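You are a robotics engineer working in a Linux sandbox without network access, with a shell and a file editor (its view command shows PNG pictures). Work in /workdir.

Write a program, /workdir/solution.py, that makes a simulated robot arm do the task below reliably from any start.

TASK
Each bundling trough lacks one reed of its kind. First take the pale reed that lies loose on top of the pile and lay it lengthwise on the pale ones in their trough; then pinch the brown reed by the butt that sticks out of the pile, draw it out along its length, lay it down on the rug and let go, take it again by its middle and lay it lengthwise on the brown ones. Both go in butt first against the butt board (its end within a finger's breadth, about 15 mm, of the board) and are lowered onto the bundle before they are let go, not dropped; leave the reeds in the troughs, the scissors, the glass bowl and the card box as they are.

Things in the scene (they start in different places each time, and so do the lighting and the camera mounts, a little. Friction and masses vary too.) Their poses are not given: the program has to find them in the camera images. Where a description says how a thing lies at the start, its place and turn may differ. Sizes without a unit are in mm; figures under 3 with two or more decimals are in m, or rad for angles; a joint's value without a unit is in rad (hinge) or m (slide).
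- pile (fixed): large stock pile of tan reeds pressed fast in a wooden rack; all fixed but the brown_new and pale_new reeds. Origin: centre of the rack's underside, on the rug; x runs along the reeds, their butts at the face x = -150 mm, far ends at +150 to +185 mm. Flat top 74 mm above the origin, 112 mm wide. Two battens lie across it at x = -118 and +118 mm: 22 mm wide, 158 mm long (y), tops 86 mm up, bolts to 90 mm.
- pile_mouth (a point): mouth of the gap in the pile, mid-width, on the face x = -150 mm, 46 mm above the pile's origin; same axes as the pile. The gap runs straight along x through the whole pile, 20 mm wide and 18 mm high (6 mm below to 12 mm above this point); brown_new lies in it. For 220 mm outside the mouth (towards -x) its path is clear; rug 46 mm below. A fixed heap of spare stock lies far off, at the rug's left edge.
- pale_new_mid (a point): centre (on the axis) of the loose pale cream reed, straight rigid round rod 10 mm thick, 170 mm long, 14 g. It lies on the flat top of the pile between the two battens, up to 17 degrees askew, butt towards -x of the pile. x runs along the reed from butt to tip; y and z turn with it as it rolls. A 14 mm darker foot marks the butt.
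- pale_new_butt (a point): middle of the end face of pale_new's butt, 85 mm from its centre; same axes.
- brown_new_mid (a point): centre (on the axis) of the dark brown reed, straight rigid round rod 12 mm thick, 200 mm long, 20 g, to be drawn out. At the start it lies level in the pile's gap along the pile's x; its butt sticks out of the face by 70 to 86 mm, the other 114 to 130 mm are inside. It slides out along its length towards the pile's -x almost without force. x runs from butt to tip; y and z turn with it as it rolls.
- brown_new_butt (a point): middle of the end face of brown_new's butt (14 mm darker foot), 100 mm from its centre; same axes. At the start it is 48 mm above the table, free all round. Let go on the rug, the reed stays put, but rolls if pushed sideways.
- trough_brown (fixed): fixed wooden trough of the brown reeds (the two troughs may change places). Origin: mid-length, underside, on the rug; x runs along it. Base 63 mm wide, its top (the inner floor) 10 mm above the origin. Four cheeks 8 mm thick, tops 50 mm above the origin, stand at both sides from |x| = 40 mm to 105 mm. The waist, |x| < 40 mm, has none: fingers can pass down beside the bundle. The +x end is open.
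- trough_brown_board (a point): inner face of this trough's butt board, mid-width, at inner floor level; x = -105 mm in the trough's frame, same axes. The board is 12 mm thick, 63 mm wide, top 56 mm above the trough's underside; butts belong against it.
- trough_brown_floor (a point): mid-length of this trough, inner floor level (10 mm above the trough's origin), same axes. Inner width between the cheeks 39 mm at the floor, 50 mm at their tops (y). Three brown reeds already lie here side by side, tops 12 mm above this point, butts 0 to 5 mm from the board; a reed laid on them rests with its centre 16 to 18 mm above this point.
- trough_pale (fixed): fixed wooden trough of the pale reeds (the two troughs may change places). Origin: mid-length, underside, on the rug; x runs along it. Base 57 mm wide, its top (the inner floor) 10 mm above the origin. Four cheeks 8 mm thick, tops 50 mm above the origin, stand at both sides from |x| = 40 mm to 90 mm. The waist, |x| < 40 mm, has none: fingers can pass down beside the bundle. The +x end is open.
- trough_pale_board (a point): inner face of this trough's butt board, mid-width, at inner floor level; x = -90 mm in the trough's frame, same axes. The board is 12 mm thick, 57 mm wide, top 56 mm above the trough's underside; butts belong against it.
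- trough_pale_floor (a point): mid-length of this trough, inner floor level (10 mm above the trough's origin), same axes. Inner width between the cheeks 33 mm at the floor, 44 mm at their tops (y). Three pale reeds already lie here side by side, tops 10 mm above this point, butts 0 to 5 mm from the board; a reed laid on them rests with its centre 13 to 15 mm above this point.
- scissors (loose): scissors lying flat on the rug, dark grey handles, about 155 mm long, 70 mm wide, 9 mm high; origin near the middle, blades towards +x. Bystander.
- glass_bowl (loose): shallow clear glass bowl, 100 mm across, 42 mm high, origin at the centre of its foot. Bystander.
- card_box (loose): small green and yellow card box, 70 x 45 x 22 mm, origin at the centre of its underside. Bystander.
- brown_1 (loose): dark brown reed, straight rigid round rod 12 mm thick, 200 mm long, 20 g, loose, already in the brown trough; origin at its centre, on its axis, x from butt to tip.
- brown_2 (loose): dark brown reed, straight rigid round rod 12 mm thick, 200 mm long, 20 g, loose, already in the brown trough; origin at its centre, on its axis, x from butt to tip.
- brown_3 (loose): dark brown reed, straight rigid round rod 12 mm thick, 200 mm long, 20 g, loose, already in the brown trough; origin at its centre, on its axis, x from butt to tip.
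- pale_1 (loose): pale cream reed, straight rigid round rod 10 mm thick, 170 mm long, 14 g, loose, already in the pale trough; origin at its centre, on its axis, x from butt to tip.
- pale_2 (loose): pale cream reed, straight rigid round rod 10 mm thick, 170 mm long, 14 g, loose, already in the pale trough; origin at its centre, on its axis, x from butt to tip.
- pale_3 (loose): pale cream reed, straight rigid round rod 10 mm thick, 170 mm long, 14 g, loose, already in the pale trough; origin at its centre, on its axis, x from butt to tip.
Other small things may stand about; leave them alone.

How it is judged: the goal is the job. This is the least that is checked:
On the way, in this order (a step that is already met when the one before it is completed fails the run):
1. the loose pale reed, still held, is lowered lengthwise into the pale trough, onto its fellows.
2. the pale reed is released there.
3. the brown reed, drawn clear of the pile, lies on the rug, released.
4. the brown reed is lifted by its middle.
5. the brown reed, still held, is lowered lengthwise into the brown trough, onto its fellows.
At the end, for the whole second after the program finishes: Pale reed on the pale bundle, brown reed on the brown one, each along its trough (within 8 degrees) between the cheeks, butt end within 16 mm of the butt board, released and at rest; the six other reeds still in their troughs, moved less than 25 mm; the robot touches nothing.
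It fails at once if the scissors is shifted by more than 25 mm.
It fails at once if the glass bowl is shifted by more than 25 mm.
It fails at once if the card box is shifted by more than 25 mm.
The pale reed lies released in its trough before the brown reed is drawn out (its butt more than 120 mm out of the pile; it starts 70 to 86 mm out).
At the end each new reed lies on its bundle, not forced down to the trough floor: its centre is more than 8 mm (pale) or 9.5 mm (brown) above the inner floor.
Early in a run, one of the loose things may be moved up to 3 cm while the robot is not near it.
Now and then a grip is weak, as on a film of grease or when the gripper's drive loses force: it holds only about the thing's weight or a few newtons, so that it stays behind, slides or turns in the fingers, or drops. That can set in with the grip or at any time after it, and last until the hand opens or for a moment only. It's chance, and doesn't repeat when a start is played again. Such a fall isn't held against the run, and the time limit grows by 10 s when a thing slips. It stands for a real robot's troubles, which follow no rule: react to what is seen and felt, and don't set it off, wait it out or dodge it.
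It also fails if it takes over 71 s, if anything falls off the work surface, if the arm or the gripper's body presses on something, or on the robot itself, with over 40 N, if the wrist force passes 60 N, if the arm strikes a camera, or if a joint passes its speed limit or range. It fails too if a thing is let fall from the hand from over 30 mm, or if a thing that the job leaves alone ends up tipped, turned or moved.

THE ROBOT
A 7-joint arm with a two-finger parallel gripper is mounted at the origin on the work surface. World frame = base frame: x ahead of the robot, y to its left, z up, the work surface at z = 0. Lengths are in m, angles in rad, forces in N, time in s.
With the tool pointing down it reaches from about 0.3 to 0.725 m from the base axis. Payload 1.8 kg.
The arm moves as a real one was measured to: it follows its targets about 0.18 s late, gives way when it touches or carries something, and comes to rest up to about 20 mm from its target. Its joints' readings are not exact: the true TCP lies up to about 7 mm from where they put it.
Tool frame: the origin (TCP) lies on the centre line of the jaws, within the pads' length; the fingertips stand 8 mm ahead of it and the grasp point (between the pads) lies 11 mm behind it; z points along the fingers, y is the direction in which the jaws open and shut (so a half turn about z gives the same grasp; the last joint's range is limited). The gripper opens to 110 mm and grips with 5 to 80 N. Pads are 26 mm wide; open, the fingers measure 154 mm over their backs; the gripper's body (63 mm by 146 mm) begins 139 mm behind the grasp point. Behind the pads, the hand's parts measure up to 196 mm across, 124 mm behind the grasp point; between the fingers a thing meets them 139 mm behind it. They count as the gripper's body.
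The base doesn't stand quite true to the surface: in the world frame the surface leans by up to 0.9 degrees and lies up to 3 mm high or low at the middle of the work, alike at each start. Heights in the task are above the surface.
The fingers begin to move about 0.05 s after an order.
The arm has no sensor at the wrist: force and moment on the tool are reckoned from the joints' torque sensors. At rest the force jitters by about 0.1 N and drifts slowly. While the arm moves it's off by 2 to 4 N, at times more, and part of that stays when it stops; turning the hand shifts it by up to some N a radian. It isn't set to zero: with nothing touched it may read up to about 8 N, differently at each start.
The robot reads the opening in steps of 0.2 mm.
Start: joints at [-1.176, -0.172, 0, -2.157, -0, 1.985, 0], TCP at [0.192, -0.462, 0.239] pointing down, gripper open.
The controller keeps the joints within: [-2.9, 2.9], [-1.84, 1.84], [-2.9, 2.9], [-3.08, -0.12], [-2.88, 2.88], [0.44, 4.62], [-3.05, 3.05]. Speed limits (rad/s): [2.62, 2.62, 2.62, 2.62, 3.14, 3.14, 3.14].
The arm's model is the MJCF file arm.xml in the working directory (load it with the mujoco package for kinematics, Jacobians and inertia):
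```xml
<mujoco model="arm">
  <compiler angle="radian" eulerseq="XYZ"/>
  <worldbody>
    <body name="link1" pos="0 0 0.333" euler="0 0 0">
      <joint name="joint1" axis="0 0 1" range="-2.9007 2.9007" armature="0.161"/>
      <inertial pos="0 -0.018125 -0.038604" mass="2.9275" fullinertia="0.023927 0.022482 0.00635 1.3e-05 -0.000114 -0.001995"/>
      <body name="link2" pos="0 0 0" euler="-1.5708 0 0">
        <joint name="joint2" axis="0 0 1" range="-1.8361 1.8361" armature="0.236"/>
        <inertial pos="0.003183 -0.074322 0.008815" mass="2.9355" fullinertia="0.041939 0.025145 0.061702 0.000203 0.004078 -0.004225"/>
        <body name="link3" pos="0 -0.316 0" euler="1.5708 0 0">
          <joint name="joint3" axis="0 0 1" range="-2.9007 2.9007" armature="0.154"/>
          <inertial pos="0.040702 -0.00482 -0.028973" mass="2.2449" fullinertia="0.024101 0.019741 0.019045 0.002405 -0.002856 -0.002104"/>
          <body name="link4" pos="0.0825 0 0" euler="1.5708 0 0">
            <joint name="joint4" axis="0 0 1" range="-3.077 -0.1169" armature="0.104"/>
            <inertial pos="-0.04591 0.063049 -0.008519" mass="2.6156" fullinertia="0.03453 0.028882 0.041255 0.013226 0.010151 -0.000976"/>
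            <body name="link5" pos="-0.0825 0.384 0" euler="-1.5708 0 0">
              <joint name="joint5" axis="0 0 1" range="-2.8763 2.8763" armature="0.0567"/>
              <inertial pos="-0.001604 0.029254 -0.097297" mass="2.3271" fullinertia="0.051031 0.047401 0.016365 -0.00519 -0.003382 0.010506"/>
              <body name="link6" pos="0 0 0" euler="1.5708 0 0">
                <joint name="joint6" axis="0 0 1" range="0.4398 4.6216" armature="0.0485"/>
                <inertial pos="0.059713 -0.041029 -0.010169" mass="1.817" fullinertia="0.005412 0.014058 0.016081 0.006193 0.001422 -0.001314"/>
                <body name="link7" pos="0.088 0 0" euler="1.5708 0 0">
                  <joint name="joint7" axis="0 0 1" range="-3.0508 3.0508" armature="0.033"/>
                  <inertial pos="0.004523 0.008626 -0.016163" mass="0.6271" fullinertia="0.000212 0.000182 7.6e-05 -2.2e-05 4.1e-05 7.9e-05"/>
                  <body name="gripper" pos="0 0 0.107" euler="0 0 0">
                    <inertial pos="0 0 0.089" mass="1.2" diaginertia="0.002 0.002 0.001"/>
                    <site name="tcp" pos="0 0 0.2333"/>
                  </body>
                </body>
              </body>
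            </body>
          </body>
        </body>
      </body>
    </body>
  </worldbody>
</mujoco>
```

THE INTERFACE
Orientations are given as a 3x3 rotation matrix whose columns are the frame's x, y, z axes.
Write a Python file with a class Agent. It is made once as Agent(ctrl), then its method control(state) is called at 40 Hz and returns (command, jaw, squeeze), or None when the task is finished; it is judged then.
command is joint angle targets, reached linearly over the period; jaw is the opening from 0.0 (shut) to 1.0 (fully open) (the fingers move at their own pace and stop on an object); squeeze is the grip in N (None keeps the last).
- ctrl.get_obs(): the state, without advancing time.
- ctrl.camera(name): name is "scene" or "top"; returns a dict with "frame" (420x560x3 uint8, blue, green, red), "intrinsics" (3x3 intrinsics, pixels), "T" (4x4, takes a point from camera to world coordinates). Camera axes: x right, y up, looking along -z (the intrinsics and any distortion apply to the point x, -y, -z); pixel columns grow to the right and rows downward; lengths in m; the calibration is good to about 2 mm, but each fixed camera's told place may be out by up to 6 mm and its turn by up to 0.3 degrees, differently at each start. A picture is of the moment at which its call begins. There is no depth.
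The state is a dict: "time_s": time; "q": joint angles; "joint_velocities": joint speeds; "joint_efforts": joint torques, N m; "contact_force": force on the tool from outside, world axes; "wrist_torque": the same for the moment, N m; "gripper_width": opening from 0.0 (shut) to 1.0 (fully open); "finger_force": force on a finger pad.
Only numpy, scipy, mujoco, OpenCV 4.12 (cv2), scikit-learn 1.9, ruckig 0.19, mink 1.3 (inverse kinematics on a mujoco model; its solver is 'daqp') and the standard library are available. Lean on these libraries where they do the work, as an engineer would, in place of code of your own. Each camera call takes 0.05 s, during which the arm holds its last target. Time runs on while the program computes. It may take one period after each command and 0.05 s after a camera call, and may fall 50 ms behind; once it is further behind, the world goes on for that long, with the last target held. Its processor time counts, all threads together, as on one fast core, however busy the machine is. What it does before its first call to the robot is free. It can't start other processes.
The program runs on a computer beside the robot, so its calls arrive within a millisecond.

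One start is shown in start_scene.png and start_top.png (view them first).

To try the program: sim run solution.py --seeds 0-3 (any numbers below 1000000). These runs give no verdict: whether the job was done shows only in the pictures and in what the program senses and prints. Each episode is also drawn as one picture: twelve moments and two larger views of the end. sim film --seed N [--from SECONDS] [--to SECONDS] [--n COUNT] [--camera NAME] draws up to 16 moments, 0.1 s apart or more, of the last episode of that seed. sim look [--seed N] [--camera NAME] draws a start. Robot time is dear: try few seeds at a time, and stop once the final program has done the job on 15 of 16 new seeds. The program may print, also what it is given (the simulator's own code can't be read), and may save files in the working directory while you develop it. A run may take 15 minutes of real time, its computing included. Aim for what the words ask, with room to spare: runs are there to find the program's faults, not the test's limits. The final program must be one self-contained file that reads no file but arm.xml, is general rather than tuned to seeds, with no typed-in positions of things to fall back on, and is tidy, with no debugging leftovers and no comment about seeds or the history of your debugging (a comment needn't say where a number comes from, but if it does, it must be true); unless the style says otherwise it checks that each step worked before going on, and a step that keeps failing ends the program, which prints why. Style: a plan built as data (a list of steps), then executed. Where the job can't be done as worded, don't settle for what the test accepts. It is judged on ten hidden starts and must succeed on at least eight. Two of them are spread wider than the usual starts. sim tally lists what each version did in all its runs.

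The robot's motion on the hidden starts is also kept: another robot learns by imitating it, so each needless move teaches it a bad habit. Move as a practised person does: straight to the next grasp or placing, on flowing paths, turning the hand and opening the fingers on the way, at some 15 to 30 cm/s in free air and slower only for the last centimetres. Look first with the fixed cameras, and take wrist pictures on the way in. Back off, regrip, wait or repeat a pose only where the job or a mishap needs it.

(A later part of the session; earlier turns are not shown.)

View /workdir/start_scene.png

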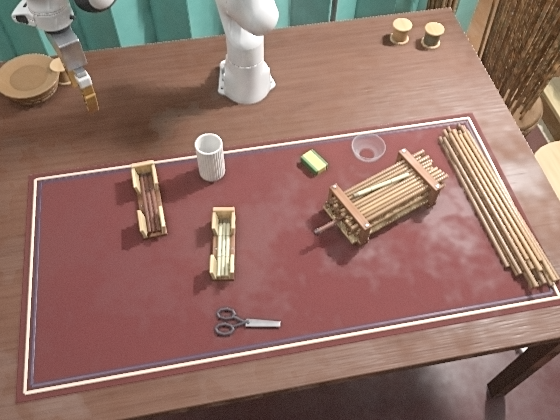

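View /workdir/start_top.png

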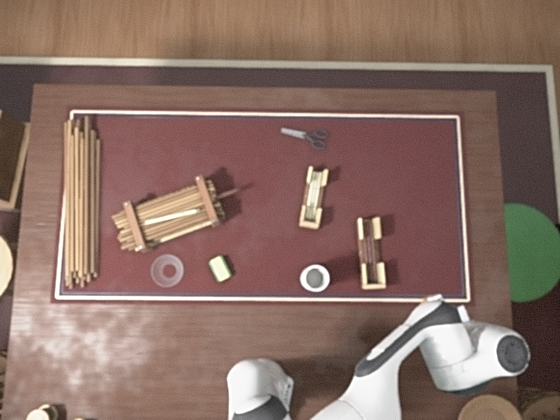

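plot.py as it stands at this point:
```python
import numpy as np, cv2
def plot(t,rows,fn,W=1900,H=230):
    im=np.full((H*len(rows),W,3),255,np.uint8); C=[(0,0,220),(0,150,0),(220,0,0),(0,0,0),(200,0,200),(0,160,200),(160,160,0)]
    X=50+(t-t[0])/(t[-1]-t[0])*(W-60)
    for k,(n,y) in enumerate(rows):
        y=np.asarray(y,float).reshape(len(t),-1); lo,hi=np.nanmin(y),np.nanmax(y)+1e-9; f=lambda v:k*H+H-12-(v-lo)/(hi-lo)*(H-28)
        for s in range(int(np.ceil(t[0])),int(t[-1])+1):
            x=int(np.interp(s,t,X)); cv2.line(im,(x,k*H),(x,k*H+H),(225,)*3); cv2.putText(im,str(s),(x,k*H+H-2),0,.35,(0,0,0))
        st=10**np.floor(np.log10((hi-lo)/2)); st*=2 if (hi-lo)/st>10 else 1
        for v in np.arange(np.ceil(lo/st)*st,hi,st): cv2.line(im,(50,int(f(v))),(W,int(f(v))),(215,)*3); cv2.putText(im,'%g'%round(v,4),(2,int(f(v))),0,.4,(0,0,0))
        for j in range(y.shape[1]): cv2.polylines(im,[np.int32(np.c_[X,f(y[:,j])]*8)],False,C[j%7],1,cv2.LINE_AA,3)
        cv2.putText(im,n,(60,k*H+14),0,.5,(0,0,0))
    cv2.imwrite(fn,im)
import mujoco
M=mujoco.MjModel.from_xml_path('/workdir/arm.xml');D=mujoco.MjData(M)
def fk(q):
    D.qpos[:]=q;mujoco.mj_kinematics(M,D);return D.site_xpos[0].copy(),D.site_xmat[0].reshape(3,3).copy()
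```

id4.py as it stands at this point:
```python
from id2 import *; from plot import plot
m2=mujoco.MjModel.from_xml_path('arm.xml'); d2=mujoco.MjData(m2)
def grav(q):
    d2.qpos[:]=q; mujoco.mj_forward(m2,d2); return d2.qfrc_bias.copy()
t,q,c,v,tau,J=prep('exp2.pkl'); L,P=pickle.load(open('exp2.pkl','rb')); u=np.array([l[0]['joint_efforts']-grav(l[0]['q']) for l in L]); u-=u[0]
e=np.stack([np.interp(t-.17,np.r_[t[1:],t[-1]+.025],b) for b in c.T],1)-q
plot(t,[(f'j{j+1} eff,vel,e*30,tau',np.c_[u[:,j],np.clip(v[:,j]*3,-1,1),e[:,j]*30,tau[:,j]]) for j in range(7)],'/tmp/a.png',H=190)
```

```bash
cd /workdir; cat > solution.py <<'E'
"""Lay the loose pale reed in its trough, then draw the brown reed from the pile and lay it in its own.

Things are located in the frame of the scene camera ("world"). The hand is moved in the frame of the
joint readings ("arm"). Sightings of the fingers and touches tie the two together.
A pose is (x, y, z, yaw, pitch): a reed's centre and its way from butt to tip, or the point between
the fingertips and the tool's x axis. A positive pitch lowers the tip.
"""
from collections import Counter, deque
from dataclasses import dataclass
from itertools import product

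import cv2
import mink
import mujoco
import numpy as np
import ruckig
from scipy import fft, ndimage

cv2.setNumThreads(1)

# ---------------------------------------------------------------- the plan

PLAN = [  # (action, reed)
    ("survey", None),
    ("take_by_middle", "pale"),
    ("carry_to_trough", "pale"),
    ("lay_on_bundle", "pale"),
    ("pinch_butt", "brown"),
    ("draw_out", "brown"),
    ("lay_on_rug", "brown"),
    ("take_by_middle", "brown"),
    ("carry_to_trough", "brown"),
    ("lay_on_bundle", "brown"),
]
MAX_FAILURES = 3  # of any one step


class StepFailed(Exception):
    """A step's check did not hold."""


# ---------------------------------------------------------------- the things


@dataclass(frozen=True)
class Kind:
    length: float
    radius: float
    contrast: float  # least ridge height in View.unred that counts as this reed
    board: float  # from the trough's middle to its butt board
    rest: float  # height of a reed's axis on the bundle, above the rug


KINDS = {"pale": Kind(0.170, 0.005, 0.045, 0.090, 0.024), "brown": Kind(0.200, 0.006, 0.030, 0.105, 0.027)}
RUG = 0.002
PILE_TOP, PILE_FACE, GAP_AXIS, GAP_PLAY = 0.074, 0.150, 0.046, 0.006
BATTEN_X, BOLT_Y, BOLT_TOP = 0.118, 0.070, 0.090
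WAIST = 0.040
CLUTTER_HEIGHT = 0.14  # assumed for anything that is neither rug, pile nor trough
PAD, FINGERTIP = 0.013, 0.008  # half a pad's width; fingertips ahead of the TCP
FULL_OPENING = 0.110
SIDES = (-1, 1)


def block(xs, ys, zs, lean=0.0):
    """Corners (m) of a block on the rug given in mm; its top is shifted along y by lean."""
    return np.array([[x, y + lean * k, z] for x in xs for y in ys for k, z in enumerate(zs)]) / 1000 + [0, 0, RUG]


def trough_model(half, inner, reed):
    """Layers of blocks, in drawing order: base, bundle, board, cheeks."""
    w = inner / 2
    return [[block((-half - 12, half), (-w - 12, w + 12), (0, 10))],
            [block((-half, half - 10), (1 - w, w - 1), (10, 8 + reed))],
            [block((-half - 12, -half), (-w - 12, w + 12), (10, 56))],
            [block(xs, sorted((s * w, s * (w + 8))), (10, 50), 5.5 * s)
             for xs in ((-half, -40), (40, half)) for s in SIDES]]


MODELS = {
    "pile": [[block((-152, 152), (-66, 66), (0, 74))],
             [block((118 * s - 11, 118 * s + 11), (-79, 79), (76, 90)) for s in SIDES]],
    "pale": trough_model(90, 33, 10),
    "brown": trough_model(105, 39, 12),
}
PILE_TAIL = block((150, 185), (-66, 66), (0, 74))
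BLOCK_FACES = np.array([(0, 1, 3, 2), (4, 6, 7, 5), (0, 4, 5, 1), (2, 3, 7, 6), (0, 2, 6, 4), (1, 5, 7, 3)])


def prism(outline, half_width):
    """Part of the hand, from its outline in mm: (out from the pad, back from the fingertip)."""
    return np.array([[x, y, -back] for x in (-half_width, half_width) for y, back in outline]) / 1000


FINGER = prism([(0, 0), (3, 0), (40, 72), (42, 110), (0, 110)], 13)
FINGER_MOUNT = prism([(0, 108), (48, 108), (48, 160), (0, 160)], 16)
HAND_BODY = prism([(-75, 155), (75, 155), (75, 240), (-75, 240)], 33)


def both_sides(part, opening):
    return [(part + [0, opening / 2, 0]) * [1, s, 1] for s in SIDES]


def wrap(angle):
    return (angle + np.pi) % (2 * np.pi) - np.pi


def rotation(yaw, pitch=0.0):
    c, s, cp, sp = np.cos(yaw), np.sin(yaw), np.cos(pitch), np.sin(pitch)
    return np.array([[c * cp, -s, c * sp], [s * cp, c, s * sp], [-sp, 0, cp]])


def place(pose, points):
    """Points given in the frame of a pose, in the frame the pose is given in."""
    return np.asarray(points) @ rotation(*pose[3:]).T + pose[:3]


def shifted(pose, x=0.0, y=0.0, z=0.0):
    return np.r_[place(pose, [x, y, z]), pose[3:]]


def within(pose, point):
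    """A point's coordinates in the frame of a pose."""
    return (point[:3] - pose[:3]) @ rotation(*pose[3:])


# ---------------------------------------------------------------- seeing

CELL = 0.005
GRID = np.stack(np.meshgrid(np.arange(0.2, 0.95, CELL), np.arange(-0.7, 0.75, CELL), indexing="ij"), -1)
GRID_SHAPE = GRID.shape[:2]
SPECTRUM_SHAPE = (192, 360)
TEMPLATE_YAWS = np.radians(np.arange(0, 360, 6))


def ground(z):
    return np.dstack([GRID, np.full(GRID_SHAPE, z)])


def fill(image, points, value, antialias=False):
    """Paint the convex hull of (column, row) points."""
    hull = cv2.convexHull(np.int32(np.round(points * 16)))
    cv2.fillConvexPoly(image, hull, value, cv2.LINE_AA if antialias else cv2.LINE_8, 4)


def grow(image, cells):
    return cv2.dilate(image, cv2.getStructuringElement(cv2.MORPH_ELLIPSE, (2 * cells + 1,) * 2))


def yellowness(image):
    return (image[..., 1] - image[..., 0]) / (image[..., 1] + 20)


class View:
    """The mean of some pictures from one camera."""

    def __init__(self, shots, shift=0.0):
        self.image = np.mean([shot["frame"] for shot in shots], 0, dtype=np.float32)
        self.unred = (self.image[..., 1] + 20) / (self.image[..., 2] + 20)  # both reeds are less red than their ground
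        pose = shots[0]["T"]
        self.lens = shots[0]["intrinsics"] @ (pose[:3, :3] * [1, -1, -1]).T
        self.eye = pose[:3, 3] + shift
        self.visible = np.ones(self.unred.shape, np.float32)

    def project(self, points):
        p = (np.asarray(points) - self.eye) @ self.lens.T
        return p[..., :2] / p[..., 2:]

    def ray(self, pixel):
        return np.linalg.solve(self.lens, [*pixel, 1.0])

    def at_height(self, pixel, z):
        ray = self.ray(pixel)
        return self.eye + ray * (z - self.eye[2]) / ray[2]

    def sample(self, image, points):
        uv = self.project(points).astype(np.float32)
        return cv2.remap(image, uv[..., 0], uv[..., 1], cv2.INTER_LINEAR, borderMode=cv2.BORDER_REPLICATE)

    def patch(self, image, pose, xs, ys):
        """The image on the plane of a pose: columns at xs, rows at ys (both evenly spaced)."""
        axes = rotation(*pose[3:])
        plane = np.c_[axes[:, 0] * (xs[1] - xs[0]), axes[:, 1] * (ys[1] - ys[0]), place(pose, [xs[0], ys[0], 0]) - self.eye]
        return cv2.warpPerspective(image, self.lens @ plane, (len(xs), len(ys)), borderMode=cv2.BORDER_REPLICATE,
                                   flags=cv2.INTER_LINEAR | cv2.WARP_INVERSE_MAP)

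    def hide(self, solids, margin=2):
        """Leave what lies behind these convex solids out of the search for reeds."""
        mask = np.zeros(self.visible.shape, np.uint8)
        for corners in solids:
            fill(mask, self.project(corners), 1)
        self.visible = self.visible * (1 - grow(mask, margin))


def make_templates(name):
    """For each yaw, the spectra of two matched filters: the outline, and the battens or the bright parts."""
    def stencil(blocks, yaw):
        image = np.zeros((101, 101), np.uint8)
        for corners in blocks:
            fill(image, (corners @ rotation(yaw).T)[:, 1::-1] / CELL + 50, 255, True)
        return cv2.GaussianBlur(image.astype(np.float32) / 255, (0, 0), 0.8)

    def spectrum(image, support):
        kernel = np.zeros(SPECTRUM_SHAPE, np.float32)
        kernel[:101, :101] = (image - image[support].mean()) * support
        return np.conj(fft.rfft2(np.roll(kernel / np.linalg.norm(kernel), (-50, -50), (0, 1))))

    layers = MODELS[name]
    marks, surround, rim = {"pile": (layers[1:], 6, 0), "pale": (layers[1:], 3, 1), "brown": (layers[2:], 3, 1)}[name]
    templates = []
    for yaw in TEMPLATE_YAWS:
        outline = stencil(sum(layers, []), yaw)
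        templates.append((spectrum(outline, grow(outline, surround) > 0.15),
                          spectrum(stencil(sum(marks, []), yaw), grow(outline, rim) > 0.5)))
    return templates


TEMPLATES = {name: make_templates(name) for name in MODELS}


def spot_fixture(view, name, free):
    """Rough pose of the pile or a trough, its origin on a free cell of the grid."""
    image = view.sample(cv2.GaussianBlur(view.image, (0, 0), 0.7), ground(0.08 if name == "pile" else 0.05))
    green, red, yellow = image[..., 1], image[..., 2], yellowness(image)
    wood = np.clip((yellow - np.percentile(yellow, 25) - 0.02) / 0.06, 0, 1)
    if name == "pile":
        orange = (red - green) / (green + 20)
        orange -= np.median(orange[(wood > 0.99) & (green > np.percentile(green, 85))])
        mark, weight = orange * (wood * np.minimum(green / 150, 1)) ** 2, 0.3
    else:
        mark, weight = np.minimum(green / 190, 1), 1.0
    spectra = [fft.rfft2(feature, SPECTRUM_SHAPE) for feature in (wood, mark)]
    found = []
    for yaw, filters in zip(TEMPLATE_YAWS, TEMPLATES[name]):
        outline, marks = (np.maximum(fft.irfft2(s * f, SPECTRUM_SHAPE)[:GRID_SHAPE[0], :GRID_SHAPE[1]], 0)
                          for s, f in zip(spectra, filters))
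        _, score, _, (col, row) = cv2.minMaxLoc(outline * marks ** weight * free)
        found.append((score, *GRID[row, col], 0.0, wrap(yaw), 0.0))
    return np.array(max(found)[1:])


def fit_pile(view, pose):
    """Refine the pile's pose on its four bolts and two battens. Returns the pose and the quality of the match."""
    image = view.patch(view.image, shifted(pose, z=RUG + BOLT_TOP), np.arange(-180, 181) / 1000, np.arange(-125, 126) / 1000)
    blue = image[..., 0]
    bolts = np.sqrt(np.clip(cv2.GaussianBlur(blue, (0, 0), 2) - cv2.GaussianBlur(blue, (0, 0), 6), 0, 40))
    battens = np.clip(image[..., 2] - image[..., 1], 0, 90) * np.clip((yellowness(image) - 0.05) / 0.08, 0, 1)
    battens = cv2.GaussianBlur(battens, (0, 0), 3) / 10
    found = []
    for turn in np.radians(np.arange(-7, 7.1, 0.25)):
        score = 0
        for feature, ys in ((bolts, (-BOLT_Y, BOLT_Y)), (battens, (-0.045, -0.015, 0.015, 0.045))):
            points = np.array(list(product((-BATTEN_X, BATTEN_X), ys))) @ rotation(turn)[:2, :2].T * 1000 + [180, 125]
            score = score + np.mean([cv2.getRectSubPix(feature, (81, 61), tuple(p)) for p in points], 0)
        _, best, _, (col, row) = cv2.minMaxLoc(score)
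        found.append((best, (col - 40) / 1000, (row - 30) / 1000, turn))
    best, x, y, turn = max(found)
    return shifted(pose, x, y) + [0, 0, 0, turn, 0], best / 12


def fit_trough(view, name, pose):
    """Refine a trough's pose by drawing it with flat-coloured faces and matching the drawing to the picture.

    Returns the pose and the share of the picture's variance that the drawing explains.
    """
    fine = 3
    corners = view.project(place(pose, np.vstack(sum(MODELS[name], []))))
    origin = np.floor(corners.min(0)) - 8
    size = tuple(int(n) for n in corners.max(0) + 8 - origin)
    blue, green, red = cv2.split(cv2.getRectSubPix(view.image, size, tuple(origin + (np.array(size) - 1) / 2)))
    seen = np.dstack([green, 1.5 * (green - blue), 1.5 * (red - green)])
    seen_fine = cv2.resize(seen, None, fx=fine, fy=fine).reshape(-1, 3)
    seen = cv2.GaussianBlur(seen, (0, 0), 0.6)

    def face_labels(at):
        labels, first = np.zeros((size[1] * fine, size[0] * fine), np.uint8), 1
        for layer in MODELS[name]:
            blocks = place(at, layer)
            pixels = (view.project(blocks) - origin + 0.5) * fine - 0.5
            a, b, c, _ = np.moveaxis(blocks[:, BLOCK_FACES], 2, 0)
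            facing = np.sum(np.cross(b - a, c - b) * (view.eye - a), -1) > 0
            for i in np.argsort(-np.linalg.norm(blocks.mean(1) - view.eye, axis=1)):
                for j in np.flatnonzero(facing[i]):
                    fill(labels, pixels[i, BLOCK_FACES[j]], int(first + 6 * i + j))
            first += 6 * len(layer)
        return labels

    def drawing(at, colours):
        image = cv2.LUT(cv2.merge([face_labels(at)] * 3), colours)
        return cv2.GaussianBlur(cv2.resize(image, size, interpolation=cv2.INTER_AREA), (0, 0), 0.9)

    nudges = np.diag([0.0012, 0.0012, 0, 0.012, 0])[[0, 1, 3]]
    for _ in range(10):
        labels = face_labels(pose).ravel()
        sums = np.stack([np.bincount(labels, channel, 256) for channel in seen_fine.T], -1)
        colours = np.float32(sums / np.maximum(np.bincount(labels, minlength=256), 1)[:, None])[None]
        error = seen - drawing(pose, colours)
        slopes = np.stack([(drawing(pose + n, colours) - drawing(pose - n, colours)).ravel() / 2 for n in nudges], 1)
        weighted = slopes / np.repeat(1 + (error ** 2).sum(-1).ravel() / 60 ** 2, 3)[:, None]
        step = np.linalg.solve(weighted.T @ slopes, weighted.T @ error.ravel())
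        pose = pose + 1.2 * step @ nudges
        if np.abs(step).max() < 0.15:
            break
    return pose, 1 - error.var((0, 1)).sum() / seen.var((0, 1)).sum()


def find_reed(view, kind, guess, along, across, turn, before=None):
    """Best reed within the given distances and turn of the guess; with `before`, only one that was not there then.

    Returns its pose and its score: the share of its length that is seen less the share that is seen to be missing.
    """
    dx, dy, flank = 0.002, 0.0015, 7
    count = round(kind.length / dx) | 1
    nx, ny = round(along / dx) + count // 2, round(across / dy) + flank
    xs, ys = np.arange(-nx, nx + 1) * dx, np.arange(-ny, ny + 1) * dy
    unred = view.unred if before is None else view.unred - before.unred

    def best_of(turns):
        found = []
        for angle in turns:
            pose = guess + [0, 0, 0, angle, 0]
            patch = cv2.blur(view.patch(unred, pose, xs, ys), (3, 3))
            ridge = patch[flank:-flank] - np.maximum(patch[:-2 * flank], patch[2 * flank:])
            votes = np.tanh(ridge / kind.contrast - 1) * view.patch(view.visible, pose, xs, ys[flank:-flank])
            _, score, _, (col, row) = cv2.minMaxLoc(cv2.blur(votes, (count, 3))[:, count // 2:len(xs) - count // 2])
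            found.append((score, angle, xs[col + count // 2], ys[row + flank]))
        return max(found)

    stride = 0.05
    steps = round(turn / stride)
    score, angle, x, y = best_of(stride * np.arange(-steps, steps + 1))
    if steps:
        score, angle, x, y = best_of(angle + stride * np.linspace(-0.6, 0.6, 7))
    return shifted(guess + [0, 0, 0, angle, 0], x, y), score


def find_fingers(view, before, tip, axes, opening):
    """Pixel offset of the orange fingers from where the joint readings put them, and the quality of the match."""
    half, reach, fine = 40, 9, 2
    origin = np.round(view.project(tip - 0.05 * axes[:, 2])) - half

    def silhouette(parts):
        image = np.zeros((2 * half * fine,) * 2, np.uint8)
        for part in parts:
            fill(image, (view.project(part @ axes.T + tip) - origin + 0.5) * fine - 0.5, 1)
        return image[reach * fine:-reach * fine, reach * fine:-reach * fine]

    now, then = (yellowness(cv2.getRectSubPix(v.image, (2 * half,) * 2, tuple(origin + half - 0.5))) for v in (view, before))
    then = np.minimum(then, 0.3)
    cover = cv2.resize(np.clip((now - then) / (0.45 - then), 0, 1), None, fx=fine, fy=fine)
    fingers = silhouette(both_sides(FINGER, opening))
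    clear = 1 - silhouette([HAND_BODY] + both_sides(FINGER_MOUNT, opening))
    if (fingers * clear).sum() < 60 * fine ** 2:
        return np.zeros(2), 0.0
    match = cv2.matchTemplate(cover, cv2.GaussianBlur(np.float32(fingers), (0, 0), 1.5), cv2.TM_CCOEFF_NORMED,
                              mask=np.float32(grow(fingers, 6) * clear))
    match = cv2.resize(np.nan_to_num(match, posinf=0, neginf=0), None, fx=3, fy=3, interpolation=cv2.INTER_CUBIC)
    _, quality, _, peak = cv2.minMaxLoc(match)
    return (np.array(peak) - 1) / 3 / fine - reach, quality


def find_clutter(view, known):
    """Grid cells that show neither bare rug nor one of the known solids."""
    image = cv2.GaussianBlur(view.image, (0, 0), 0.7)
    blue, green, red = cv2.split(image)
    yellow, redness, window = yellowness(image), (red - green) / (red + 20), np.ones((9, 9))
    rug_yellow = np.percentile(view.sample(yellow, ground(RUG)), 30)
    odd = np.uint8((np.abs(yellow - rug_yellow) > 0.07) | (cv2.morphologyEx(blue, cv2.MORPH_TOPHAT, window) > 24)
                   | (cv2.morphologyEx(redness, cv2.MORPH_BLACKHAT, window) > 0.10))
    explained = np.zeros_like(odd)
    for corners in known:
        fill(explained, view.project(corners), 1)
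    odd = np.uint8(view.sample(np.float32(odd > grow(explained, 4)), ground(RUG)) > 0.5)
    _, labels, stats, _ = cv2.connectedComponentsWithStats(odd)
    return odd & (stats[labels, cv2.CC_STAT_AREA] >= 8)


class Terrain:
    """Heights of what stands on the table, with a margin round each thing."""

    def __init__(self, solids, clutter):
        heights = np.zeros(GRID_SHAPE, np.float32)
        for corners in sorted(solids, key=lambda c: c[:, 2].max()):
            fill(heights, ((corners[:, :2] - GRID[0, 0]) / CELL)[:, ::-1], float(corners[:, 2].max()))
        self.fixed = grow(heights, 2)
        self.heights = np.maximum(self.fixed, grow(clutter, 8) * CLUTTER_HEIGHT)  # loose things may yet be moved

    def under(self, poses, footprint, fixed_only=False):
        """Greatest height under a footprint of (x, y) points, at each of the poses."""
        poses = np.atleast_2d(poses)
        points = (poses[:, :1] + 1j * poses[:, 1:2]) + np.exp(1j * poses[:, 3:4]) * (footprint @ [1, 1j])
        cells = (np.stack([points.real, points.imag], -1) - GRID[0, 0]) / CELL
        heights = self.fixed if fixed_only else self.heights
        return ndimage.map_coordinates(heights, np.moveaxis(cells, -1, 0), order=0, mode="nearest").max(1)


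class HandEye:
    """Maps world to arm coordinates, trusting most the sightings and touches made nearest by."""

    def __init__(self, view):
        self.view = view
        self.sightings = []  # (place, pixel offset of the fingers)
        self.touches = []  # (place, height by the joint readings less height in the world)

    @staticmethod
    def nearby(records, point, spread):
        weights = [1 / (np.sum((at[:2] - point[:2]) ** 2) + spread ** 2) for at, _ in records]
        return np.average([value for _, value in records], 0, weights) if records else 0.0

    def to_arm(self, pose):
        pixel = self.view.project(pose[:3]) - self.nearby(self.sightings, pose, 0.10)
        return np.r_[self.view.at_height(pixel, pose[2] + self.nearby(self.touches, pose, 0.05)), pose[3:]]

    def to_world(self, pose):
        pixel = self.view.project(pose[:3]) + self.nearby(self.sightings, pose, 0.10)
        return np.r_[self.view.at_height(pixel, pose[2] - self.nearby(self.touches, pose, 0.05)), pose[3:]]


# ---------------------------------------------------------------- moving

DT = 0.025
CRUISE, CLIMB, CREEP = 0.28, 0.22, 0.03  # m/s: level, vertical, and when feeling for a touch
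LEVEL, HEIGHT = [0, 1, 3, 4], [2]  # parts of a pose


class Profile:
    """Jerk-limited motion of some coordinates towards a target that may change at any time."""

    def __init__(self, position, acceleration, jerk):
        n = len(position)
        self.generator, self.input, self.path = ruckig.Ruckig(n), ruckig.InputParameter(n), ruckig.Trajectory(n)
        self.input.max_acceleration, self.input.max_jerk = acceleration, jerk
        self.input.synchronization = ruckig.Synchronization.Phase
        self.halt(position)

    def halt(self, position):
        self.state = [list(position), [0.0] * len(position), [0.0] * len(position)]
        self.aim(position, [1.0] * len(position))

    def aim(self, target, speed, end_velocity=None):
        self.input.current_position, self.input.current_velocity, self.input.current_acceleration = self.state
        self.input.target_position, self.input.max_velocity = list(target), list(speed)
        self.input.target_velocity = end_velocity or [0.0] * len(target)
        self.generator.calculate(self.input, self.path)
        self.elapsed = 0.0

    def advance(self):
        self.elapsed += DT
        self.state = self.path.at_time(self.elapsed)
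        return self.state[0]

    @property
    def remaining(self):
        return max(self.path.duration - self.elapsed, 0.0)


class Arm:
    """Makes the fingertips follow a planned pose, by inverting the arm's soft servo.

    The servo's gains, delay and friction were fitted to logged motions of this arm.
    """
    JOINT_STIFFNESS = np.diag([38.5, 30, 54, 25, 35, 25, 9])
    JOINT_DAMPING = np.diag([5.0, 7.0, 5.3, 5.5, 3.3, 2.0, 0.87])
    FLANGE_STIFFNESS = np.diag([405.0] * 3 + [15.0] * 3)
    FLANGE_DAMPING = np.diag([36.5] * 3 + [2.0] * 3)
    FRICTION = np.array([0.70, 0.80, 0.80, 0.73, 0.68, 0.82, 0.42])
    LOAD_FRICTION, SAG = 0.011, 0.034  # shares of the gravity torque
    LAG = 5  # periods from a planned pose to the arm's being there

    def __init__(self, model, state):
        self.model, self.data = model, mujoco.MjData(model)
        self.solver = mink.Configuration(model, state["q"])
        self.tasks = [mink.FrameTask("tcp", "site", 1.0, 0.5), mink.PostureTask(model, [0, 0, 0.03, 0, 0, 0, 0])]
        self.tasks[1].set_target(state["q"])
        self.limits = [mink.ConfigurationLimit(model, min_distance_from_limits=0.08)]
        self.planned = deque([state["q"]] * (self.LAG + 1), self.LAG + 1)
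        self.forces = deque(maxlen=16)
        self.slip, self.trim = np.zeros(7), np.zeros(7)
        self.jaw, self.squeeze = 1.0, 20.0
        self.sense(state)
        self.pose = self.actual.copy()
        self.level = Profile(self.pose[LEVEL], [0.7, 0.7, 4.0, 2.0], [4.0, 4.0, 20.0, 15.0])
        self.height = Profile(self.pose[HEIGHT], [0.8], [6.0])
        self.trail = deque([self.pose] * (self.LAG + 1), self.LAG + 1)

    def sense(self, state):
        self.q, self.opening = state["q"], state["gripper_width"] * FULL_OPENING
        self.forces.append(state["contact_force"])
        self.data.qpos = self.q
        mujoco.mj_fwdPosition(self.model, self.data)
        self.axes = self.data.site("tcp").xmat.reshape(3, 3).copy()
        tip = self.data.site("tcp").xpos + FINGERTIP * self.axes[:, 2]
        rough_yaw = self.q[0] + self.q[2] - self.q[6]
        yaw = rough_yaw + wrap(np.arctan2(self.axes[1, 0], self.axes[0, 0]) - rough_yaw)
        self.actual = np.r_[tip, yaw, -np.arcsin(self.axes[2, 0])]
        self.joints = self.data.xpos[2:].copy()
        jacobian = np.zeros((3, 7))
        mujoco.mj_jacSite(self.model, self.data, jacobian, None, 0)
        self.velocity = jacobian @ state["joint_velocities"]

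    def solids(self):
        """Convex solids that enclose the arm and the hand."""
        ball = 0.075 * np.vstack([np.eye(3), -np.eye(3), np.array(list(product(SIDES, repeat=3))) / 3 ** 0.5])
        links = [np.vstack([a + ball, b + ball]) for a, b in zip(self.joints, self.joints[1:])]
        parts = [HAND_BODY] + both_sides(FINGER, self.opening) + both_sides(FINGER_MOUNT, self.opening)
        return links + [part @ self.axes.T + self.actual[:3] for part in parts]

    def head_for(self, pose, speed=CRUISE):
        """Start, or redirect, the level part of a move."""
        way = np.abs(pose[:2] - self.pose[:2]) + 1e-6
        shares = np.maximum(way / np.linalg.norm(way), 0.3)
        self.level.aim(pose[LEVEL], [*(speed * shares), 1.6, 0.6])

    def halt(self):
        """Give up the move and stay where the hand is now."""
        self.pose = self.actual.copy()
        self.level.halt(self.pose[LEVEL])
        self.height.halt(self.pose[HEIGHT])
        self.solver.update(self.q)
        self.planned.extend([self.solve(self.pose)] * len(self.planned))
        self.trail.extend([self.pose] * len(self.trail))
        self.slip, self.trim = np.zeros(7), np.zeros(7)

    def solve(self, pose):
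        axes = rotation(*pose[3:]) * [1, -1, -1]
        self.tasks[0].set_target(mink.SE3.from_rotation_and_translation(mink.SO3.from_matrix(axes), pose[:3] - FINGERTIP * axes[:, 2]))
        for _ in range(2):
            self.solver.integrate_inplace(mink.solve_ik(self.solver, self.tasks, 1.0, "daqp", 1e-5, limits=self.limits), 1.0)
        return self.solver.q

    def advance(self):
        """Plan one more period."""
        self.pose = np.insert(self.level.advance(), 2, self.height.advance())
        self.trail.append(self.pose)
        self.planned.append(self.solve(self.pose))
        self.slip = np.clip(self.slip + (self.planned[-1] - self.planned[-2]) / 0.0008, -1, 1)

    def command(self):
        last, q, following = list(self.planned)[-3:]
        velocity, acceleration = (following - last) / (2 * DT), (following - 2 * q + last) / DT ** 2
        data, jacobian = self.data, np.zeros((6, 7))
        data.qpos, data.qvel, data.qacc = q, 0, 0
        mujoco.mj_inverse(self.model, data)
        gravity = data.qfrc_inverse.copy()
        data.qvel, data.qacc = velocity, acceleration
        mujoco.mj_inverse(self.model, data)
        mujoco.mj_jacBody(self.model, data, jacobian[:3], jacobian[3:], self.model.body("gripper").id)
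        stiffness = self.JOINT_STIFFNESS + jacobian.T @ self.FLANGE_STIFFNESS @ jacobian
        damping = self.JOINT_DAMPING + jacobian.T @ self.FLANGE_DAMPING @ jacobian
        error = self.planned[0] - self.q
        friction = (self.FRICTION + self.LOAD_FRICTION * np.abs(gravity)) * np.clip(0.9 * self.slip + error / 0.008, -1, 1)
        torque = data.qfrc_inverse - (1 - self.SAG) * gravity + damping @ velocity + friction
        self.trim = np.clip(self.trim + 1.5 * DT * error, -0.02, 0.02)
        target = q + np.linalg.solve(stiffness, torque) + 0.3 * error + self.trim
        return np.clip(target, *(self.model.jnt_range + [0.02, -0.02]).T), self.jaw, self.squeeze

    def resistance(self, direction):
        """How far the hand is held back along a direction, how fast it moves, and the rise of the force against it."""
        usual = np.median(list(self.forces)[:-4] or self.forces, 0)
        return ((self.trail[0] - self.actual)[:3] @ direction, self.velocity @ direction,
                (usual - self.forces[-1]) @ direction)


# ---------------------------------------------------------------- the job

DOWN = np.array([0.0, 0.0, -1.0])


@dataclass
class Grip:
    """How a reed sits in the hand."""
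    name: str
    turn: float  # the hand's yaw less the reed's: a whole number of half turns
    along: float  # from the reed's centre to the fingers, towards the tip
    depth: float  # from the reed's axis down to the fingertips

    def hand(self, reed):
        """The hand's pose for a pose of the reed."""
        pose = shifted(reed, x=self.along, z=-self.depth)
        return np.r_[pose[:3], pose[3] + self.turn, pose[4] * np.cos(self.turn)]

    def reed(self, hand):
        """The reed's pose for a pose of the hand."""
        return shifted(np.r_[hand[:3], hand[3] - self.turn, hand[4] * np.cos(self.turn)], x=-self.along, z=self.depth)

    def footprint(self):
        half = KINDS[self.name].length / 2
        xs = (np.linspace(-half, half, 21) - self.along) * np.cos(self.turn)
        return np.vstack([HAND_FOOTPRINT, np.c_[xs, 0 * xs]])


HAND_FOOTPRINT = np.array(list(product((-PAD, PAD), np.linspace(-0.03, 0.03, 5))))


class Agent:
    def __init__(self, ctrl):
        self.model = mujoco.MjModel.from_xml_path("arm.xml")
        self.ctrl = ctrl
        self.arm = self.hand_eye = self.terrain = self.grip = None
        self.first_views, self.fixtures, self.reeds = {}, {}, {}
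        self.top_shift = np.zeros(3)
        self.clock = self.now = 0.0
        self.program = self.execute(PLAN)

    def control(self, state):
        if self.arm is None:
            self.arm, self.clock = Arm(self.model, state), state["time_s"]
        self.sense(state)
        while self.clock < self.now + DT / 2:  # the plan makes up for the periods that a picture takes
            if next(self.program, "finished") == "finished":
                return None
            self.arm.advance()
            self.clock = max(self.clock, self.now - 4 * DT) + DT
        return self.arm.command()

    def sense(self, state):
        self.now = state["time_s"]
        self.arm.sense(state)

    def execute(self, plan):
        """Run the steps in turn. After a failure, see where the reed is and go on from the step that suits."""
        failures, index = Counter(), 0
        while index < len(plan):
            action, name = plan[index]
            try:
                yield from getattr(self, action)(name)
                index += 1
            except StepFailed as failure:
                failures[index] += 1
                print(f"{self.now:.1f} s: {action} ({name}) failed: {failure}")
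                return
        print(f"{self.now:.1f} s: both reeds are in their troughs")

    # ------------------------------------------------------------ looking

    def look(self, camera="scene", frames=1):
        """A view with the arm masked out. Any good sight of the fingers in it refines the hand-eye map."""
        arm = self.arm
        view = View([self.ctrl.camera(camera) for _ in range(frames)], self.top_shift * (camera == "top"))
        if camera == "scene" and self.hand_eye:
            offset, quality = find_fingers(view, self.first_views["scene"], arm.actual[:3], arm.axes, arm.opening)
            self.note("fingers", arm.actual * 1000, offset, quality)
            if quality > 0.82:
                self.hand_eye.sightings.append((arm.actual, offset))
        view.hide(arm.solids(), 4)
        self.sense(self.ctrl.get_obs())
        return view

    def note(self, *a):
        pass

    def find_stub(self, view, pile):
        """The brown reed where it sticks out of the pile, and its score."""
        kind, visible = KINDS["brown"], view.visible
        view.hide([place(pile, block((-162, 185), (-79, 79), (0, 74)))], 0)
        found = find_reed(view, kind, shifted(pile, x=-PILE_FACE - 0.02, z=RUG + GAP_AXIS), 0.085, 0.009, 0.0)
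        view.visible = visible
        return found

    def find_on_pile(self, view):
        """The pale reed on the pile's top, and its score."""
        kind = KINDS["pale"]
        return find_reed(view, kind, shifted(self.fixtures["pile"], z=RUG + PILE_TOP + kind.radius), 0.04, 0.06, 0.5)

    def solids(self):
        return ([place(self.fixtures[name], corners) for name in MODELS for corners in sum(MODELS[name], [])]
                + [place(self.fixtures["pile"], PILE_TAIL)])

    def hand_in_world(self):
        return self.hand_eye.to_world(self.arm.actual)

    # ------------------------------------------------------------ motions

    def tick(self):
        """One period of motion, keeping watch on the grip."""
        yield
        if self.grip and self.arm.opening < KINDS[self.grip.name].radius:
            raise StepFailed("the reed has left the fingers")

    def fly(self, goal, end_speed=0.0, looks=(), jaw=None):
        """Go to the hand pose goal() in one arc over whatever lies between.

        looks: (distance left, function) pairs, farthest first; the function may change the goal.
        The hand arrives sinking at end_speed. The jaw is set once the hand is under way.
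        """
        arm, looks = self.arm, list(looks)
        footprint = self.grip.footprint() if self.grip else HAND_FOOTPRINT
        start, target = arm.pose, self.hand_eye.to_arm(goal())
        resume = arm.level.input.target_position, arm.level.input.max_velocity
        arm.head_for(target)
        duration = arm.level.remaining
        times = np.linspace(0, duration, 80)
        route = np.insert([arm.level.path.at_time(t)[0] for t in times], 2, 0, axis=1)
        arm.level.aim(*resume)
        to_world = self.hand_eye.to_world(target) - target
        floor = self.terrain.under(route + to_world, footprint) - to_world[2] + 0.018
        top = max(start[2], floor.max(), target[2])
        for end in (start, target):  # rising and sinking on the spot are always safe
            floor[np.abs(route - end)[:, [0, 1, 3]] @ [1, 1, 0.1] < 0.003] = -np.inf

        arm.height.aim([top], [CLIMB])
        while any(arm.height.path.at_time(arm.height.elapsed + t)[0][0] < z - 0.002 for t, z in zip(times, floor)):
            yield from self.tick()
        arm.head_for(target)
        if jaw is not None:
            arm.jaw = jaw / FULL_OPENING
        sinking, trial = False, Profile([top], arm.height.input.max_acceleration, arm.height.input.max_jerk)
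        while not sinking or arm.level.remaining > 0 or arm.height.remaining > DT:
            if looks and np.linalg.norm(target[:2] - arm.actual[:2]) < looks[0][0]:
                looks.pop(0)[1]()
                target = self.hand_eye.to_arm(goal())
                arm.head_for(target)
                sinking = False
            if not sinking:
                trial.state = arm.height.state
                trial.aim([target[2]], [CLIMB], [-end_speed])
                ahead = times - (duration - arm.level.remaining)
                sinking = (trial.remaining >= arm.level.remaining + 0.1 or arm.level.remaining == 0) and all(
                    trial.path.at_time(t)[0][0] >= z - 0.002 for t, z in zip(ahead, floor) if t > 0)
                if sinking:
                    arm.height.aim([target[2]], [CLIMB], [-end_speed])
            yield from self.tick()
            held_back, _, force = arm.resistance(DOWN)
            if sinking and held_back > 0.012 and force > 8:
                arm.halt()
                raise StepFailed("the hand came down on something")

    def feel(self, direction, distance):
        """Creep along a direction until something is touched. Tells whether it was."""
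        arm = self.arm
        limit = np.insert(arm.level.input.target_position, 2, arm.pose[2]) + np.r_[direction * distance, 0, 0]
        if direction[2]:
            arm.height.aim([limit[2]], [CREEP])
        else:
            arm.head_for(limit, CREEP)
        stalled = 0
        while (limit - arm.trail[0])[:3] @ direction > 0.0002:
            yield from self.tick()
            held_back, speed, force = arm.resistance(direction)
            due = (arm.trail[1] - arm.trail[0])[:3] @ direction / DT
            stalled = stalled + 1 if due > 0.4 * CREEP and speed < 0.3 * due else 0
            if (stalled >= 2 and force > 2.5 and held_back > 0.001) or (stalled >= 4 and held_back > 0.005):
                self.note("touch", direction, self.hand_in_world() * 1000, arm.actual * 1000, held_back * 1000, force, stalled)
                arm.halt()
                return True
        self.note("no touch", direction, self.hand_in_world() * 1000)
        return False

    def touch_down(self, height, overshoot=0.012):
        """Sink until the fingertips meet a surface expected at this height, and ease off. Tells whether they did."""
        arm = self.arm
        expected = self.hand_eye.to_arm(np.r_[self.hand_in_world()[:2], height, 0, 0])[2]
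        touched = yield from self.feel(DOWN, arm.pose[2] - expected + overshoot)
        if touched:
            arm.height.aim([arm.pose[2] + 0.0008], [CREEP])
        return touched

    def close(self, grip, squeeze):
        arm, thickness = self.arm, 2 * KINDS[grip.name].radius
        arm.jaw, arm.squeeze = 0.0, squeeze
        openings = deque(maxlen=4)
        for count in range(60):
            yield
            openings.append(arm.opening)
            if count > 6 and np.ptp(openings) < 0.0003:
                break
        self.note("closed", arm.opening * 1000)
        if abs(arm.opening - thickness) > 0.004:
            raise StepFailed(f"the fingers closed to {arm.opening * 1000:.0f} mm, not on the reed")
        self.grip = grip

    def let_go(self, opening):
        arm = self.arm
        arm.jaw, self.grip = opening / FULL_OPENING, None
        for _ in range(40):
            yield
            if arm.opening > opening - 0.003:
                return
        raise StepFailed("the fingers did not open")

    def turn_for(self, reed, trough):
        """The half turns between hand and reed that need least turning and keep the last joint within its range."""
        def cost(turn):
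            yaws = reed[3] + turn, reed[3] + turn + wrap(trough[3] - reed[3])
            wrist = max(abs(np.arctan2(at[1], at[0]) - yaw) for at, yaw in zip((reed, trough), yaws))
            return abs(yaws[0] - self.arm.pose[3]) + 20 * max(wrist - 2.3, 0)
        return min(np.pi * np.arange(-3, 4), key=cost)

    # ------------------------------------------------------------ the steps

    def survey(self, _):
        """Find the pile, the troughs, both reeds and the free rug."""
        top, scene = self.look("top", 2), self.look("scene", 2)
        free, shifts = np.ones(GRID_SHAPE, np.float32), []
        for name, room in (("pile", 0.15), ("pale", 0.06), ("brown", 0.06)):
            rough = spot_fixture(top, name, free)
            fit = fit_pile if name == "pile" else lambda view, pose: fit_trough(view, name, pose)
            above, quality = fit(top, rough)
            pose, scene_quality = fit(scene, above + (shifts[-1] if shifts else 0))
            self.note(name, pose * 1000, (pose - above) * 1000, quality, scene_quality)
            if min(quality, scene_quality) < 0.55:
                raise StepFailed(f"the {name} fixture is not to be seen")
            shifts.append((pose - above) * [1, 1, 0, 0, 0])
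            self.fixtures[name] = np.r_[pose[:3], (pose[3] + above[3]) / 2, 0]
            free *= np.linalg.norm(GRID - pose[:2], axis=-1) > room
        self.top_shift = np.mean(shifts, 0)[:3]
        top.eye += self.top_shift

        ends = [self.fixtures["pile"] + [0, 0, 0, turn, 0] for turn in (0, np.pi)]
        pile = self.fixtures["pile"] = max(ends, key=lambda end: sum(self.find_stub(v, end)[1] for v in (scene, top)))
        self.reeds["brown"], brown_score = self.find_stub(scene, pile)
        self.reeds["pale"], pale_score = self.find_on_pile(scene)
        self.note("reeds", within(pile, self.reeds["brown"]) * 1000, brown_score, [round(self.find_stub(v, e)[1],2) for e in ends for v in (scene, top)], within(pile, self.reeds["pale"]) * 1000, pale_score)
        if brown_score < 0.05 or pale_score < 0.25:
            raise StepFailed("a reed is not to be seen")
        stub = place(self.reeds["brown"] * [1, 1, 0, 1, 1], block((-100, 100), (-6, 6), (40, 52)))
        self.terrain = Terrain(self.solids(), find_clutter(top, self.solids() + [stub]))
        self.first_views = {"scene": scene, "top": top}
        self.hand_eye = HandEye(scene)
        yield

    def take_by_middle(self, name):
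        kind, arm = KINDS[name], self.arm
        grip = Grip(name, self.turn_for(self.reeds[name], self.fixtures[name]), 0.0, kind.radius)

        def look_again():
            reed, score = find_reed(self.look(), kind, self.reeds[name], 0.04, 0.04, 0.3)
            self.note("again", within(self.reeds[name], reed) * 1000, (reed - self.reeds[name])[3] * 57.3, score)
            if score > 0.35:
                self.reeds[name] = reed

        looks = [(distance, look_again) for distance in ((0.5, 0.3, 0.15) if name == "pale" else (0.06,))]
        yield from self.fly(lambda: shifted(grip.hand(self.reeds[name]), z=0.008), CREEP, looks, jaw=0.036)
        surface = self.reeds[name][2] - kind.radius
        if not (yield from self.touch_down(surface)):
            raise StepFailed("nothing was felt under the reed")
        self.hand_eye.touches.append((arm.actual, arm.actual[2] - surface))
        grip.depth -= 0.0005
        yield from self.close(grip, 25.0)

    def bed(self, name, gap):
        """Pose of a reed on its bundle, its butt this far from the board, with the yaw nearest the held reed's."""
        kind = KINDS[name]
        pose = shifted(self.fixtures[name], x=kind.length / 2 - kind.board + gap, z=RUG + kind.rest)
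        yaw = self.grip.reed(self.arm.pose)[3] if self.grip else pose[3]
        pose[3] = yaw + wrap(pose[3] - yaw)
        return pose

    def carry_to_trough(self, name):
        """Bring the reed to just above its bundle, a little short of the board."""
        kind, grip = KINDS[name], self.grip

        def check():
            held = grip.reed(self.hand_in_world())
            view = self.look()
            reed, score = find_reed(view, kind, held, 0.04, 0.012, 0.15, self.first_views["scene"])
            self.note("held", within(held, reed) * 1000, (reed - held)[3] * 57.3, score)

        bed = self.bed(name, 0.013)
        yield from self.fly(lambda: grip.hand(shifted(bed, z=0.009)), looks=[(0.25, check), (0.15, check), (0.07, check)])

    def lay_on_bundle(self, name):
        """Butt the reed against the board, lower it onto the bundle and let go."""
        kind, grip, arm, trough = KINDS[name], self.grip, self.arm, self.fixtures[name]
        to_board = -rotation(trough[3])[:, 0]
        room = within(trough, self.hand_in_world())[0] + WAIST - PAD - 0.004
        if (yield from self.feel(to_board, room)):
            arm.head_for(arm.pose - np.r_[0.003 * to_board, 0, 0], CREEP)
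        height = RUG + kind.rest - grip.depth
        if not (yield from self.touch_down(height)):
            raise StepFailed("the bundle was not felt")
        self.hand_eye.touches.append((arm.actual, arm.actual[2] - height))
        yield from self.let_go(2 * kind.radius + 0.012)
        if name == "brown":
            arm.height.aim([0.14], [CLIMB])
            while arm.height.remaining:
                yield
            self.look()

    def pinch_butt(self, name):
        kind, pile = KINDS[name], self.fixtures["pile"]
        grip = Grip(name, self.turn_for(self.reeds[name], self.fixtures[name]), 0.026 - kind.length / 2, 0.007)

        def look_again():
            reed, score = self.find_stub(self.look(), pile)
            self.note("stub", within(self.reeds[name], reed) * 1000, score)

        yield from self.fly(lambda: grip.hand(self.reeds[name]), looks=[(0.3, look_again), (0.12, look_again)], jaw=0.034)
        for _ in range(3):
            yield
        yield from self.close(grip, 40.0)

    def draw_out(self, name):
        """Draw the reed along the gap. If a trough stands in the way, raise the butt as far as the gap allows."""
        kind, grip, arm, pile = KINDS[name], self.grip, self.arm, self.fixtures["pile"]
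        reed, start = self.reeds[name], arm.pose
        inside = within(pile, reed)[0] + kind.length / 2 + PILE_FACE
        travel, outward = inside + 0.026, -rotation(pile[3])[:, 0]
        way = [grip.hand(shifted(reed, x=-s)) for s in np.linspace(0, travel, 12)]
        outside = grip.footprint()[grip.footprint()[:, 0] * np.cos(grip.turn) < 0.02]
        blocked = self.terrain.under(way, outside, True).max() > way[0][2] - 0.004
        self.note("draw", inside, blocked)
        lever = kind.length / 2 - grip.along
        end = start + np.r_[travel * outward, 0, 0]
        steepest = 0.15
        if blocked:
            end[4] = steepest * np.cos(grip.turn)
        arm.head_for(end, 0.10 if blocked else 0.15)
        drawn = 0.0
        while drawn < travel - 0.008:
            if blocked:
                soon = drawn + 0.2 * (np.array(arm.level.state[1][:2]) @ outward[:2])
                tilt = min(GAP_PLAY / max(inside - soon, 0.01), steepest)
                arm.height.aim([start[2] + lever * tilt], [CLIMB])
            yield from self.tick()
            drawn = (arm.pose - start)[:3] @ outward
            if arm.resistance(outward)[0] > 0.015:
                arm.halt()
                raise StepFailed("the reed is stuck")
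        self.reeds[name] = shifted(reed, x=-travel)

    def free_spot(self, grip, near):
        """The handiest pose for the held reed on bare rug, with room for the fingers here and at its middle."""
        steps = np.arange(-0.3, 0.301, 0.01)
        x, y, turn = (a.ravel() for a in np.meshgrid(steps, steps, np.radians(np.arange(-105, 106, 15))))
        hand, trough = grip.hand(near), self.fixtures[grip.name]
        hands = np.c_[place(hand * [1, 1, 1, 1, 0], np.c_[x, y, 0 * x]), hand[3] + turn, 0 * x]
        cost = (np.hypot(x, y) + 0.06 * np.abs(turn) + 0.3 * np.linalg.norm(hands[:, :2] - trough[:2], axis=1)
                + 0.04 * np.abs(wrap(near[3] + turn - trough[3])))
        footprint = np.vstack([grip.footprint(), HAND_FOOTPRINT * [1, 1.3] - [grip.along * np.cos(grip.turn), 0]])
        reach = np.linalg.norm(hands[:, :2], axis=1)
        hands = hands[np.argsort(cost)][((reach > 0.38) & (reach < 0.70))[np.argsort(cost)]]
        for batch in np.array_split(hands, 60):
            free = batch[self.terrain.under(batch, footprint) == 0]
            if len(free):
                spot = grip.reed(free[0])
                spot[2] = RUG + KINDS[grip.name].radius
                return spot
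        raise StepFailed("there is no free place on the rug")

    def lay_on_rug(self, name):
        kind, grip, arm = KINDS[name], self.grip, self.arm
        spot = self.free_spot(grip, self.reeds[name])
        self.note("spot", within(self.reeds[name], spot) * 1000, (spot - self.reeds[name])[3] * 57.3)
        yield from self.fly(lambda: grip.hand(shifted(spot, z=0.008)), CREEP)
        if not (yield from self.touch_down(RUG)):
            raise StepFailed("the rug was not felt")
        self.hand_eye.touches.append((arm.actual, arm.actual[2] - RUG))
        self.reeds[name] = spot
        yield from self.let_go(0.030)
E
cat > tail.py <<'E'

import pickle as _p, time as _t, traceback as _tb
np.set_printoptions(precision=1, suppress=True, linewidth=200)
_A = Agent
class _C:
    def __init__(s, c, a): s.c, s.a = c, a
    def get_obs(s): return s.c.get_obs()
    def camera(s, n):
        r = s.c.camera(n); s.a.pics.append((s.a.now, n, r, s.a.arm.q.copy(), s.a.arm.opening)); return r
class Agent(_A):
    def __init__(s, ctrl):
        s.pics, s.log = [], []; _A.__init__(s, _C(ctrl, s))
    def note(s, *a): print('%.2f' % s.now, *[round(float(x), 2) if isinstance(x, (float, np.floating)) else x for x in a])
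    def control(s, st):
        t = _t.process_time()
        try: r = _A.control(s, st)
        except Exception: print(_tb.format_exc()); r = None
        if r is not None: s.log.append((st, r, s.arm.trail[0].copy(), s.arm.pose.copy(), _t.process_time() - t))
        else:
            k = int(abs(s.pics[0][2]['T'][0, 3]) * 1e7) % 100000
            print('key', k, 'slow', [(round(l[0]['time_s'], 1), round(l[4], 2)) for l in s.log if l[4] > .06])
            _p.dump(dict(log=s.log, pics=s.pics, fix=s.fixtures, reeds=s.reeds, he=s.hand_eye and (s.hand_eye.sightings, s.hand_eye.touches)), open(f'data/k{k}.pkl', 'wb'))
        return r
E
cat > fake.py <<'E'
import sys, numpy as np, mujoco, pickle
exec(open('solution.py').read()+open('tail.py').read())
class Fake:
    def __init__(s,seed,fs=1.,ks=1.):
        s.D=pickle.load(open(f'data/s{seed}.pkl','rb')); s.m=mujoco.MjModel.from_xml_path('arm.xml'); s.m.opt.timestep=.0025; s.d=mujoco.MjData(s.m); s.d.qpos[:]=s.D['st']['q']
        s.m.dof_solimp[:,:2]=.999; s.m.dof_solref[:,0]=.006; s.T=[0.]; s.C=[s.d.qpos.copy()]; s.w=1.; s.jaw=1; s.F=np.zeros(3); s.fs=fs; s.ks=ks; mujoco.mj_forward(s.m,s.d); s.ag=None
    def step(s,c):
        s.T=s.T[-10:]+[s.d.time+.025]; s.C=s.C[-10:]+[np.array(c)]; C=np.array(s.C); d=s.d; J=np.zeros((6,7)); Jt=np.zeros((3,7)); A=Arm
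        for i in range(10):
            u=np.interp(d.time-.072,s.T,np.arange(len(C))); k=min(int(u),len(C)-2); t=C[k]+(u-k)*(C[k+1]-C[k])
            mujoco.mj_jacBody(s.m,d,J[:3],J[3:],8); mujoco.mj_jacSite(s.m,d,Jt,None,0)
            g=np.zeros(7); v=d.qvel.copy(); d.qvel[:]=0; mujoco.mj_comVel(s.m,d); mujoco.mj_rne(s.m,d,0,g); d.qvel[:]=v
            s.m.dof_frictionloss[:]=s.fs*(A.FRICTION+.011*abs(g)); p=d.site_xpos[0]-[0,0,.008]; s.F=np.zeros(3); fl=.002
            if s.ag.fixtures.get('brown') is not None:
                l=within(s.ag.fixtures['pile'],p)
                if abs(l[0])<.14 and abs(l[1])<.06: fl=.076
                for n in KINDS:
                    l=within(s.ag.fixtures[n],p)
                    if abs(l[0])<.1 and abs(l[1])<.03:
                        fl=.022
                        if l[0]<-.005 and l[2]<.05 and s.jaw==0: s.F+=rotation(s.ag.fixtures[n][3])[:,0]*(-.005-l[0])*1e4
            if p[2]<fl: s.F[2]=(fl-p[2])*2e4-100*(Jt@v)[2]
            d.qfrc_applied[:]=s.ks*((J.T@A.FLANGE_STIFFNESS@J+A.JOINT_STIFFNESS)@(t-d.qpos)-(J.T@A.FLANGE_DAMPING@J+A.JOINT_DAMPING)@v)+g*.966+Jt.T@s.F
            mujoco.mj_step(s.m,d)
        s.w+=np.clip(max(s.jaw,.1)-s.w,-.08,.08)
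    def get_obs(s): return dict(time_s=s.d.time,q=s.d.qpos.copy(),joint_velocities=s.d.qvel.copy(),contact_force=s.F+np.random.randn(3)*.5,gripper_width=s.w,finger_force=0)
    def camera(s,n):
        s.step(s.C[-1]); s.step(s.C[-1]); return s.D[n][0]
if __name__=='__main__':
    f=Fake(int(sys.argv[1]),*map(float,sys.argv[2:])); a=f.ag=Agent(f)
    while (r:=a.control(f.get_obs())) is not None: f.jaw=r[1]; f.step(r[0])
E
cat > show.py <<'E'
import sys,glob,os
from plot import *; import pickle
fn=sys.argv[1] if sys.argv[1]!='-' else max(glob.glob('data/k*.pkl'),key=os.path.getmtime)
L=pickle.load(open(fn,'rb'))['log']
if len(sys.argv)>2: L=[l for l in L if float(sys.argv[2])<l[0]['time_s']<float(sys.argv[3])]
t=np.array([l[0]['time_s'] for l in L]); P=[fk(l[0]['q']) for l in L]; p=np.array([x+.008*R[:,2] for x,R in P]); r=np.array([l[2] for l in L])
v=np.gradient(p,t,axis=0)
plot(t,[('xy',p[:,:2]),('z mm',p[:,2]*1e3),('err mm',np.clip((p-r[:,:3])*1e3,-12,12)),('v',np.c_[v,np.linalg.norm(v,axis=1)]),('F',[l[0]['contact_force'] for l in L]),('w mm, finger N',[[min(l[0]['gripper_width']*110,45),l[0]['finger_force']] for l in L])],'/tmp/a.png',H=220)
E
export OMP_NUM_THREADS=1; python fake.py 3 1.15 .95 && python show.py -
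```

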